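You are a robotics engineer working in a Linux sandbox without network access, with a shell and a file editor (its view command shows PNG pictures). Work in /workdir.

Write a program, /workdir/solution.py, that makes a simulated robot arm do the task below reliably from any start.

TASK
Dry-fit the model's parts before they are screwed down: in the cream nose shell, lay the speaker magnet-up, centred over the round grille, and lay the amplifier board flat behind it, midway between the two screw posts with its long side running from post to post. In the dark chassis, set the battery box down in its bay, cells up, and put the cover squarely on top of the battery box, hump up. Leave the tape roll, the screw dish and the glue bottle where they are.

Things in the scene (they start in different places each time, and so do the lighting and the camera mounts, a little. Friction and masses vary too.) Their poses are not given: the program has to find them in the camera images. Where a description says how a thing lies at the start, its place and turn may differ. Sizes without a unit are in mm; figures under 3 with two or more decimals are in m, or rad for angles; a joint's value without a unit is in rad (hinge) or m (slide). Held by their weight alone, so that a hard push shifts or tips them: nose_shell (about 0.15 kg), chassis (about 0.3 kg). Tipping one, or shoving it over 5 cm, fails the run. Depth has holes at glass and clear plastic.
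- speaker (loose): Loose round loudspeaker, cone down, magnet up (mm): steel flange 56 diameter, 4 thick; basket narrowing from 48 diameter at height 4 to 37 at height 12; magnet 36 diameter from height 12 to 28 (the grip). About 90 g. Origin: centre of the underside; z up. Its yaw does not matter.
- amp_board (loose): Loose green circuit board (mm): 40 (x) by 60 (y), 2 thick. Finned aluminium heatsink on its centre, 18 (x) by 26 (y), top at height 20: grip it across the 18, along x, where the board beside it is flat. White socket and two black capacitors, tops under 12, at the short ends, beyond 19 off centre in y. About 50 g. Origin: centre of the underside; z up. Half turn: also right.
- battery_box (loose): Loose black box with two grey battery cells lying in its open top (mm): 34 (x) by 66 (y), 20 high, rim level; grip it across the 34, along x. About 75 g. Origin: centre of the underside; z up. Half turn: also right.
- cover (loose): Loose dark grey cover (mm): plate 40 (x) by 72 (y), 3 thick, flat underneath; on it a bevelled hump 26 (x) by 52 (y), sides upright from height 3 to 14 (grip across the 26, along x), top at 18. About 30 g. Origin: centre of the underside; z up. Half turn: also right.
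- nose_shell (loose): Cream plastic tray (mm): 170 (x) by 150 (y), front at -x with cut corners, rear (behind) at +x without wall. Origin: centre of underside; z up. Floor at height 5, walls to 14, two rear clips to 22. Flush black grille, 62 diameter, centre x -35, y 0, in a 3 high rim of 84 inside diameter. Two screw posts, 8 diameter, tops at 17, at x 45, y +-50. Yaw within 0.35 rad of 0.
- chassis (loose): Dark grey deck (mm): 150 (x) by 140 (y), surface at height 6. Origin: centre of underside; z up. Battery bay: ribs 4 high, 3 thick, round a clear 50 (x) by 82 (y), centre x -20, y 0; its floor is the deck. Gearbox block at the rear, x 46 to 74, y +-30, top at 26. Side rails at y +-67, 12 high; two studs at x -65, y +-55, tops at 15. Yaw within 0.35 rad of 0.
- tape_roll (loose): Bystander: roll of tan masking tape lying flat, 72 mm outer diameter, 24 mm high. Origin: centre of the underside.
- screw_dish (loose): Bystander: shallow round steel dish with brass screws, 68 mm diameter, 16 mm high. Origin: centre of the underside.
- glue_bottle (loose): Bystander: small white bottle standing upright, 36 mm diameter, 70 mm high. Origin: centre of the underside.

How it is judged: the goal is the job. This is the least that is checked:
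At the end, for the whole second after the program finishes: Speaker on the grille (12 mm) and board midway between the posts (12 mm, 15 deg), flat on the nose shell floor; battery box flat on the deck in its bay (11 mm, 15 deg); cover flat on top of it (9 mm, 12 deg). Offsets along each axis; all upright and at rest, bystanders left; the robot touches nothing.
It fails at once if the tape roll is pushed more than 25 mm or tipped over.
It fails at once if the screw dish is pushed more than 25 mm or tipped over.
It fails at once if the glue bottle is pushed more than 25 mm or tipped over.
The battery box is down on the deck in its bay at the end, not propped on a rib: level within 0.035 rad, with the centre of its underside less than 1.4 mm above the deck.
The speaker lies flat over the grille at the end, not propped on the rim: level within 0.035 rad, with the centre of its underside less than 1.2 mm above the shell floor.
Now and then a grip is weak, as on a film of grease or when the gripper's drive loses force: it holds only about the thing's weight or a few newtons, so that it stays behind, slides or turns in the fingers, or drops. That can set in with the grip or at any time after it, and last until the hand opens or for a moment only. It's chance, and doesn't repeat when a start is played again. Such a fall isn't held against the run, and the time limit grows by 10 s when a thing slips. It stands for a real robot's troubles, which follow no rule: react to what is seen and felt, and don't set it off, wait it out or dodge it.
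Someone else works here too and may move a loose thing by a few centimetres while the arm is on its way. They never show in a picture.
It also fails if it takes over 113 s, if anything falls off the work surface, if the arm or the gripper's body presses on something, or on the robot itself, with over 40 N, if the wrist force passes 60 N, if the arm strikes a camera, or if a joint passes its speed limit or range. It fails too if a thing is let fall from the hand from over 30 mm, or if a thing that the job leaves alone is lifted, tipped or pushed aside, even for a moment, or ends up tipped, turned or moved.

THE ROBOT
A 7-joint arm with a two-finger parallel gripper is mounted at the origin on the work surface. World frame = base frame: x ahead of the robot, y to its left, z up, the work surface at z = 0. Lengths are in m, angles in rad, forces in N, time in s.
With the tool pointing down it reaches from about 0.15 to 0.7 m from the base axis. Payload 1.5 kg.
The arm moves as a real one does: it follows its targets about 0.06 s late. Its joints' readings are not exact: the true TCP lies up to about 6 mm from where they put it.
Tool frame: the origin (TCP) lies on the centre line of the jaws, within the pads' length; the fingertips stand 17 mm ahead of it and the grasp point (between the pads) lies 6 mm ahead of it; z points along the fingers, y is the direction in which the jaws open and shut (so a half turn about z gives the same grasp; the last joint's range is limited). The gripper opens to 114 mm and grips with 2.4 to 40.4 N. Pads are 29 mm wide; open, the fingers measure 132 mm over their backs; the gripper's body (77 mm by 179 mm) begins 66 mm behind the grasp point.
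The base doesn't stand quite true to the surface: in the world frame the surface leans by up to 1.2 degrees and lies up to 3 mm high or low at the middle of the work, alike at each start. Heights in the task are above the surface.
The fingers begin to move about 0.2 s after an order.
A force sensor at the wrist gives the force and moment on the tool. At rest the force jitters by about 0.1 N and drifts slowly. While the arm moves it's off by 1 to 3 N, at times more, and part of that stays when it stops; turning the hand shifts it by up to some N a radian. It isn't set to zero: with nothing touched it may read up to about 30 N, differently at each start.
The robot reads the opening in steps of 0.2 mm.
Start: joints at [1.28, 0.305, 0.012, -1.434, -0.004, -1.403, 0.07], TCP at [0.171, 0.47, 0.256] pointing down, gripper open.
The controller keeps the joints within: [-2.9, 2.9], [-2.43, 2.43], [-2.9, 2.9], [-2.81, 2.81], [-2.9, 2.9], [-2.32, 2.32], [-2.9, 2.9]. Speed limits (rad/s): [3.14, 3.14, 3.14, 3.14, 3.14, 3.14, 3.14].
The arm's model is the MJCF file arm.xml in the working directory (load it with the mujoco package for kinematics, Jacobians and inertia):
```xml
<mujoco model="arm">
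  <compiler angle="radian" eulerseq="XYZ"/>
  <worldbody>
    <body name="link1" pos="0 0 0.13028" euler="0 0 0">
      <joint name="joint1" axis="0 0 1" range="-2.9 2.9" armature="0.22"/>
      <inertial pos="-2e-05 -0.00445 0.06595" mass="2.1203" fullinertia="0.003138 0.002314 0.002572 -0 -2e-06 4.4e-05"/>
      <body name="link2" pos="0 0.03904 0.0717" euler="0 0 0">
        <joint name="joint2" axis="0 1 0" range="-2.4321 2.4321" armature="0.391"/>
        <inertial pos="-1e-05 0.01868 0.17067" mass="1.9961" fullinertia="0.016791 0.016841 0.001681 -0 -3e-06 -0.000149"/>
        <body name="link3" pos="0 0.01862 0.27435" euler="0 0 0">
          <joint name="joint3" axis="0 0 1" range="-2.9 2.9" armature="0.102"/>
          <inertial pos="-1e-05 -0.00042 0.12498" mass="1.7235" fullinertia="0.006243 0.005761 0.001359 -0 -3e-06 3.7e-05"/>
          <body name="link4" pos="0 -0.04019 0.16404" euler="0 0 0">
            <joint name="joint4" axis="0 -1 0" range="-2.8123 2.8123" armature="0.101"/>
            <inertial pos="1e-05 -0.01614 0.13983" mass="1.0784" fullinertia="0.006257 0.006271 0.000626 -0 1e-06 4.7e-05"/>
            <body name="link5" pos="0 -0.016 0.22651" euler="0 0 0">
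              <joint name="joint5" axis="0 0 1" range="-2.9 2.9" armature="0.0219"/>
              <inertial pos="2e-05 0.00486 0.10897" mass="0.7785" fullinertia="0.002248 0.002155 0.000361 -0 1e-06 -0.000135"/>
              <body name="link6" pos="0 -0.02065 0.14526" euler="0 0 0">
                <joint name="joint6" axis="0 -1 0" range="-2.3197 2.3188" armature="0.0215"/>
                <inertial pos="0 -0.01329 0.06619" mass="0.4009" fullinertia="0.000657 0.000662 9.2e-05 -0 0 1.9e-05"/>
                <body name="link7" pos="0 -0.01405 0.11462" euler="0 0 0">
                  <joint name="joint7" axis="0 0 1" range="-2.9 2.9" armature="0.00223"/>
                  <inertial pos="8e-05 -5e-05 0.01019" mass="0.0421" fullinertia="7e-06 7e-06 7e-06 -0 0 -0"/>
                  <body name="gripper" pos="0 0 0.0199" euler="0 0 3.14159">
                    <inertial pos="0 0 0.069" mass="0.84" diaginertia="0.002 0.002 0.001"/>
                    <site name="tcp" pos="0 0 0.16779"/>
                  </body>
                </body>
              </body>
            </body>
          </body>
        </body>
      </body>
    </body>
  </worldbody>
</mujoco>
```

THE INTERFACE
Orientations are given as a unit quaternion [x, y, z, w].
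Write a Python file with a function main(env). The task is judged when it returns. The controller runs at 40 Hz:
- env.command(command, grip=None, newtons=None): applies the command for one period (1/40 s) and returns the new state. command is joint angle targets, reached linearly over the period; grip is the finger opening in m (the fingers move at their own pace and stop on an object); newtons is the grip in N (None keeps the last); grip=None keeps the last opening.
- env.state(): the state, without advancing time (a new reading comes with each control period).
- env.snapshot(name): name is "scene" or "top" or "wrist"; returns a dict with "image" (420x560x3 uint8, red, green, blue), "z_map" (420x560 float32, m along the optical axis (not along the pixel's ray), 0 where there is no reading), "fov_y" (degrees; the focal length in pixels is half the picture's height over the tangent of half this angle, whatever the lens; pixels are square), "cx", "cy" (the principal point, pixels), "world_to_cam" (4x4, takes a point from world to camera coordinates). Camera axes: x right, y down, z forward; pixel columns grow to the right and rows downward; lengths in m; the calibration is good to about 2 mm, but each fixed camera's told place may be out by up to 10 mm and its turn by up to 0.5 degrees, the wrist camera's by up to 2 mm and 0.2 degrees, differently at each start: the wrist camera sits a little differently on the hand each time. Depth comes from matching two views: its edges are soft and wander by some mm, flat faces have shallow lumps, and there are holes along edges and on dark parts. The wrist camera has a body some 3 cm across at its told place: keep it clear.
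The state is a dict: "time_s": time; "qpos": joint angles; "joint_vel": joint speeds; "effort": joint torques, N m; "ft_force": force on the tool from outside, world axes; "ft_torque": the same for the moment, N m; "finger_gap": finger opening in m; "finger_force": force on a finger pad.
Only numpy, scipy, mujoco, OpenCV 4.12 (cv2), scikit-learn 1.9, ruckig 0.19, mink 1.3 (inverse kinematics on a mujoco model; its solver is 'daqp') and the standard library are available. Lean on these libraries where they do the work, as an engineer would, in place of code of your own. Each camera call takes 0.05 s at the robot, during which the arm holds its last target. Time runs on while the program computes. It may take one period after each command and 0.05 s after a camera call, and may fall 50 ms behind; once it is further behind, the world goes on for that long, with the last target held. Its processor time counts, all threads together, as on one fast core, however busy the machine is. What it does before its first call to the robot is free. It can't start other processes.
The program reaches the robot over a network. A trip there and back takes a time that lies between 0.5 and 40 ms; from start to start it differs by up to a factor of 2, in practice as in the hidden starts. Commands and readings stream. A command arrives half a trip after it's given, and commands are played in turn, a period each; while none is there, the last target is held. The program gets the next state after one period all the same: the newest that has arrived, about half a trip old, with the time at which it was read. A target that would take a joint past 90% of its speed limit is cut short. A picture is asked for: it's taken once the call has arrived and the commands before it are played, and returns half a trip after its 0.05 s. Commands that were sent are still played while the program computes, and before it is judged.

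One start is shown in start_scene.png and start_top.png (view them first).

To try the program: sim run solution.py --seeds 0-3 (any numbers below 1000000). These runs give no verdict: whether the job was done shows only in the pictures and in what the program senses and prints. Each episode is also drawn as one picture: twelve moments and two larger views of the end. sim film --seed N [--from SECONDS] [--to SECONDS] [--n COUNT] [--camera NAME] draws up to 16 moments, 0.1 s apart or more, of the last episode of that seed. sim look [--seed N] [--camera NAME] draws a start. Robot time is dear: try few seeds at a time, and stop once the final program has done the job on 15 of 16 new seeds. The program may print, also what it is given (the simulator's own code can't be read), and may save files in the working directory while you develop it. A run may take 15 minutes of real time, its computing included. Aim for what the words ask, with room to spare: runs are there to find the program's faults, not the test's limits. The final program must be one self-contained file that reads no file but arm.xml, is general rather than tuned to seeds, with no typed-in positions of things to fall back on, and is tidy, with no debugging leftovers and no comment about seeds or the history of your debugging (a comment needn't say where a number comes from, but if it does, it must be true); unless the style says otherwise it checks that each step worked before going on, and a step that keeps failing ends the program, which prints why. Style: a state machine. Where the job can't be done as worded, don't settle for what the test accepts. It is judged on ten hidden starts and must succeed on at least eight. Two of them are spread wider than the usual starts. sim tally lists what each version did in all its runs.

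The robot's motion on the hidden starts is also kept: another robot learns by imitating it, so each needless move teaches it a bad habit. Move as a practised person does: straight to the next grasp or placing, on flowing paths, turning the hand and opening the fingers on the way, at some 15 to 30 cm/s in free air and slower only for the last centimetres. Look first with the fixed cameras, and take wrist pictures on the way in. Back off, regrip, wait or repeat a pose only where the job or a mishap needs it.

View /workdir/start_scene.png

View /workdir/start_top.png

```bash
cd /workdir; ls -la; sim --help; sim run --help; sim film --help; sim look --help; nproc; python -V
```

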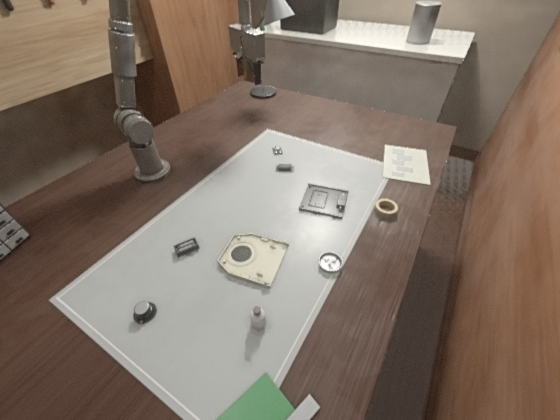

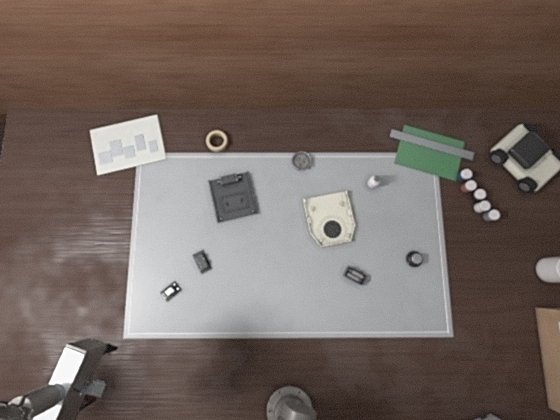

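```text
total 628
drwxr-xr-x  3 agent agent   4096 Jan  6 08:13 .
drwxr-xr-x 23 root  root    4096 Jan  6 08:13 ..
-rw-r--r--  1 agent agent   2403 Jan  1  1970 arm.xml
drwxr-xr-x  2 agent agent   4096 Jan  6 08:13 pics
-rw-r--r--  1 agent agent 294231 Jan  1  1970 start_scene.png
-rw-r--r--  1 agent agent 328590 Jan  1  1970 start_top.png
usage: sim [-h] {run,look,film,tally} ...

positional arguments:
  {run,look,film,tally}

options:
  -h, --help            show this help message and exit
usage: sim run [-h] [--seeds SEEDS] [--film] program

positional arguments:
  program

options:
  -h, --help     show this help message and exit
  --seeds SEEDS
  --film
usage: sim film [-h] [--seed SEED] [--from START] [--to STOP] [--n N]
                [--camera CAMERA]

options:
  -h, --help       show this help message and exit
  --seed SEED
  --from START
  --to STOP
  --n N
  --camera CAMERA
usage: sim look [-h] [--seed SEED] [--camera CAMERA]

options:
  -h, --help       show this help message and exit
  --seed SEED
  --camera CAMERA
4
Python 3.13.15
```

```bash
cd /workdir; mkdir -p data; cat > probe.py <<'E'
import numpy as np, pickle, time, os
def main(env):
    d={n:env.snapshot(n) for n in ("top","scene","wrist")}
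    d['state']=env.state()
    for n in ("top","scene","wrist"):
        print(n,d[n]['fov_y'],d[n]['cx'],d[n]['cy'],d[n].keys()); print(np.round(np.linalg.inv(d[n]['world_to_cam']),4))
    print(d['state'])
    k=len(os.listdir('data'))
    pickle.dump(d,open(f'data/p{k}.pkl','wb'))
E
sim run probe.py --seeds 0; ls data pics; for s in 1 2 3 4 5 6; do sim look --seed $s --camera top; done; sim look --seed 0 --camera wrist
```

```text
seed 0: ran (1.52 s)
  peaks (forces smoothed over 0.04 s; joint_speed as a share of its limit): {'wrist_N': 0.22, 'joint_speed': 0.0}
  printed:
    top 61.67346822448153 280.7050889148802 213.76176922580382 dict_keys(['image', 'z_map', 'fov_y', 'cx', 'cy', 'world_to_cam'])
    [[-0.0102 -0.9838  0.1789  0.3923]
     [-0.9999  0.0112  0.0047 -0.0014]
     [-0.0066 -0.1788 -0.9839  1.162 ]
     [ 0.      0.      0.      1.    ]]
    scene 74.0 278.38171165581997 209.19543381028262 dict_keys(['image', 'z_map', 'fov_y', 'cx', 'cy', 'world_to_cam'])
    [[ 8.392e-01  3.913e-01 -3.777e-01  9.324e-01]
     [ 5.439e-01 -6.048e-01  5.817e-01 -5.220e-01]
     [-8.000e-04 -6.936e-01 -7.204e-01  7.044e-01]
     [ 0.000e+00  0.000e+00  0.000e+00  1.000e+00]]
    wrist 51.99023787395051 277.51961967160815 203.83036093892517 dict_keys(['image', 'z_map', 'fov_y', 'cx', 'cy', 'world_to_cam'])
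    [[ 0.9409 -0.3267 -0.0887  0.1917]
     [-0.3385 -0.9116 -0.2333  0.5361]
     [-0.0046  0.2495 -0.9684  0.4017]
     [ 0.      0.      0.      1.    ]]
    {'time_s': 0.2167, 'qpos': array([ 1.28187815e+00,  3.04884527e-01,  1.45664227e-02, -1.43877441e+00,
           -3.88205208e-04, -1.39985185e+00,  6.98366268e-02]), 'joint_vel': array([-0.00112403,  0.00266449, -0.00453081,  0.00031693, -0.00642501,
           -0.00233558,  0.00098069]), 'effort': array([-2.00668007e-01, -2.01097459e+01, -5.78890130e-01,  8.28316298e+00,
           -3.69165469e-01, -4.38625440e-02,  1.23342696e-02]), 'ft_force': array([ 2.89693007,  6.16428999, -9.86096412]), 'ft_torque': array([ 0.15607594, -0.17557622, -0.05434557]), 'finger_force': 0.0, 'finger_gap': 0.114296}
1 run
data:
p0.pkl

pics:
picture: /workdir/pics/look_1.png
picture: /workdir/pics/look_2.png
picture: /workdir/pics/look_3.png
picture: /workdir/pics/look_4.png
picture: /workdir/pics/look_5.png
picture: /workdir/pics/look_6.png
picture: /workdir/pics/look_7.png
```

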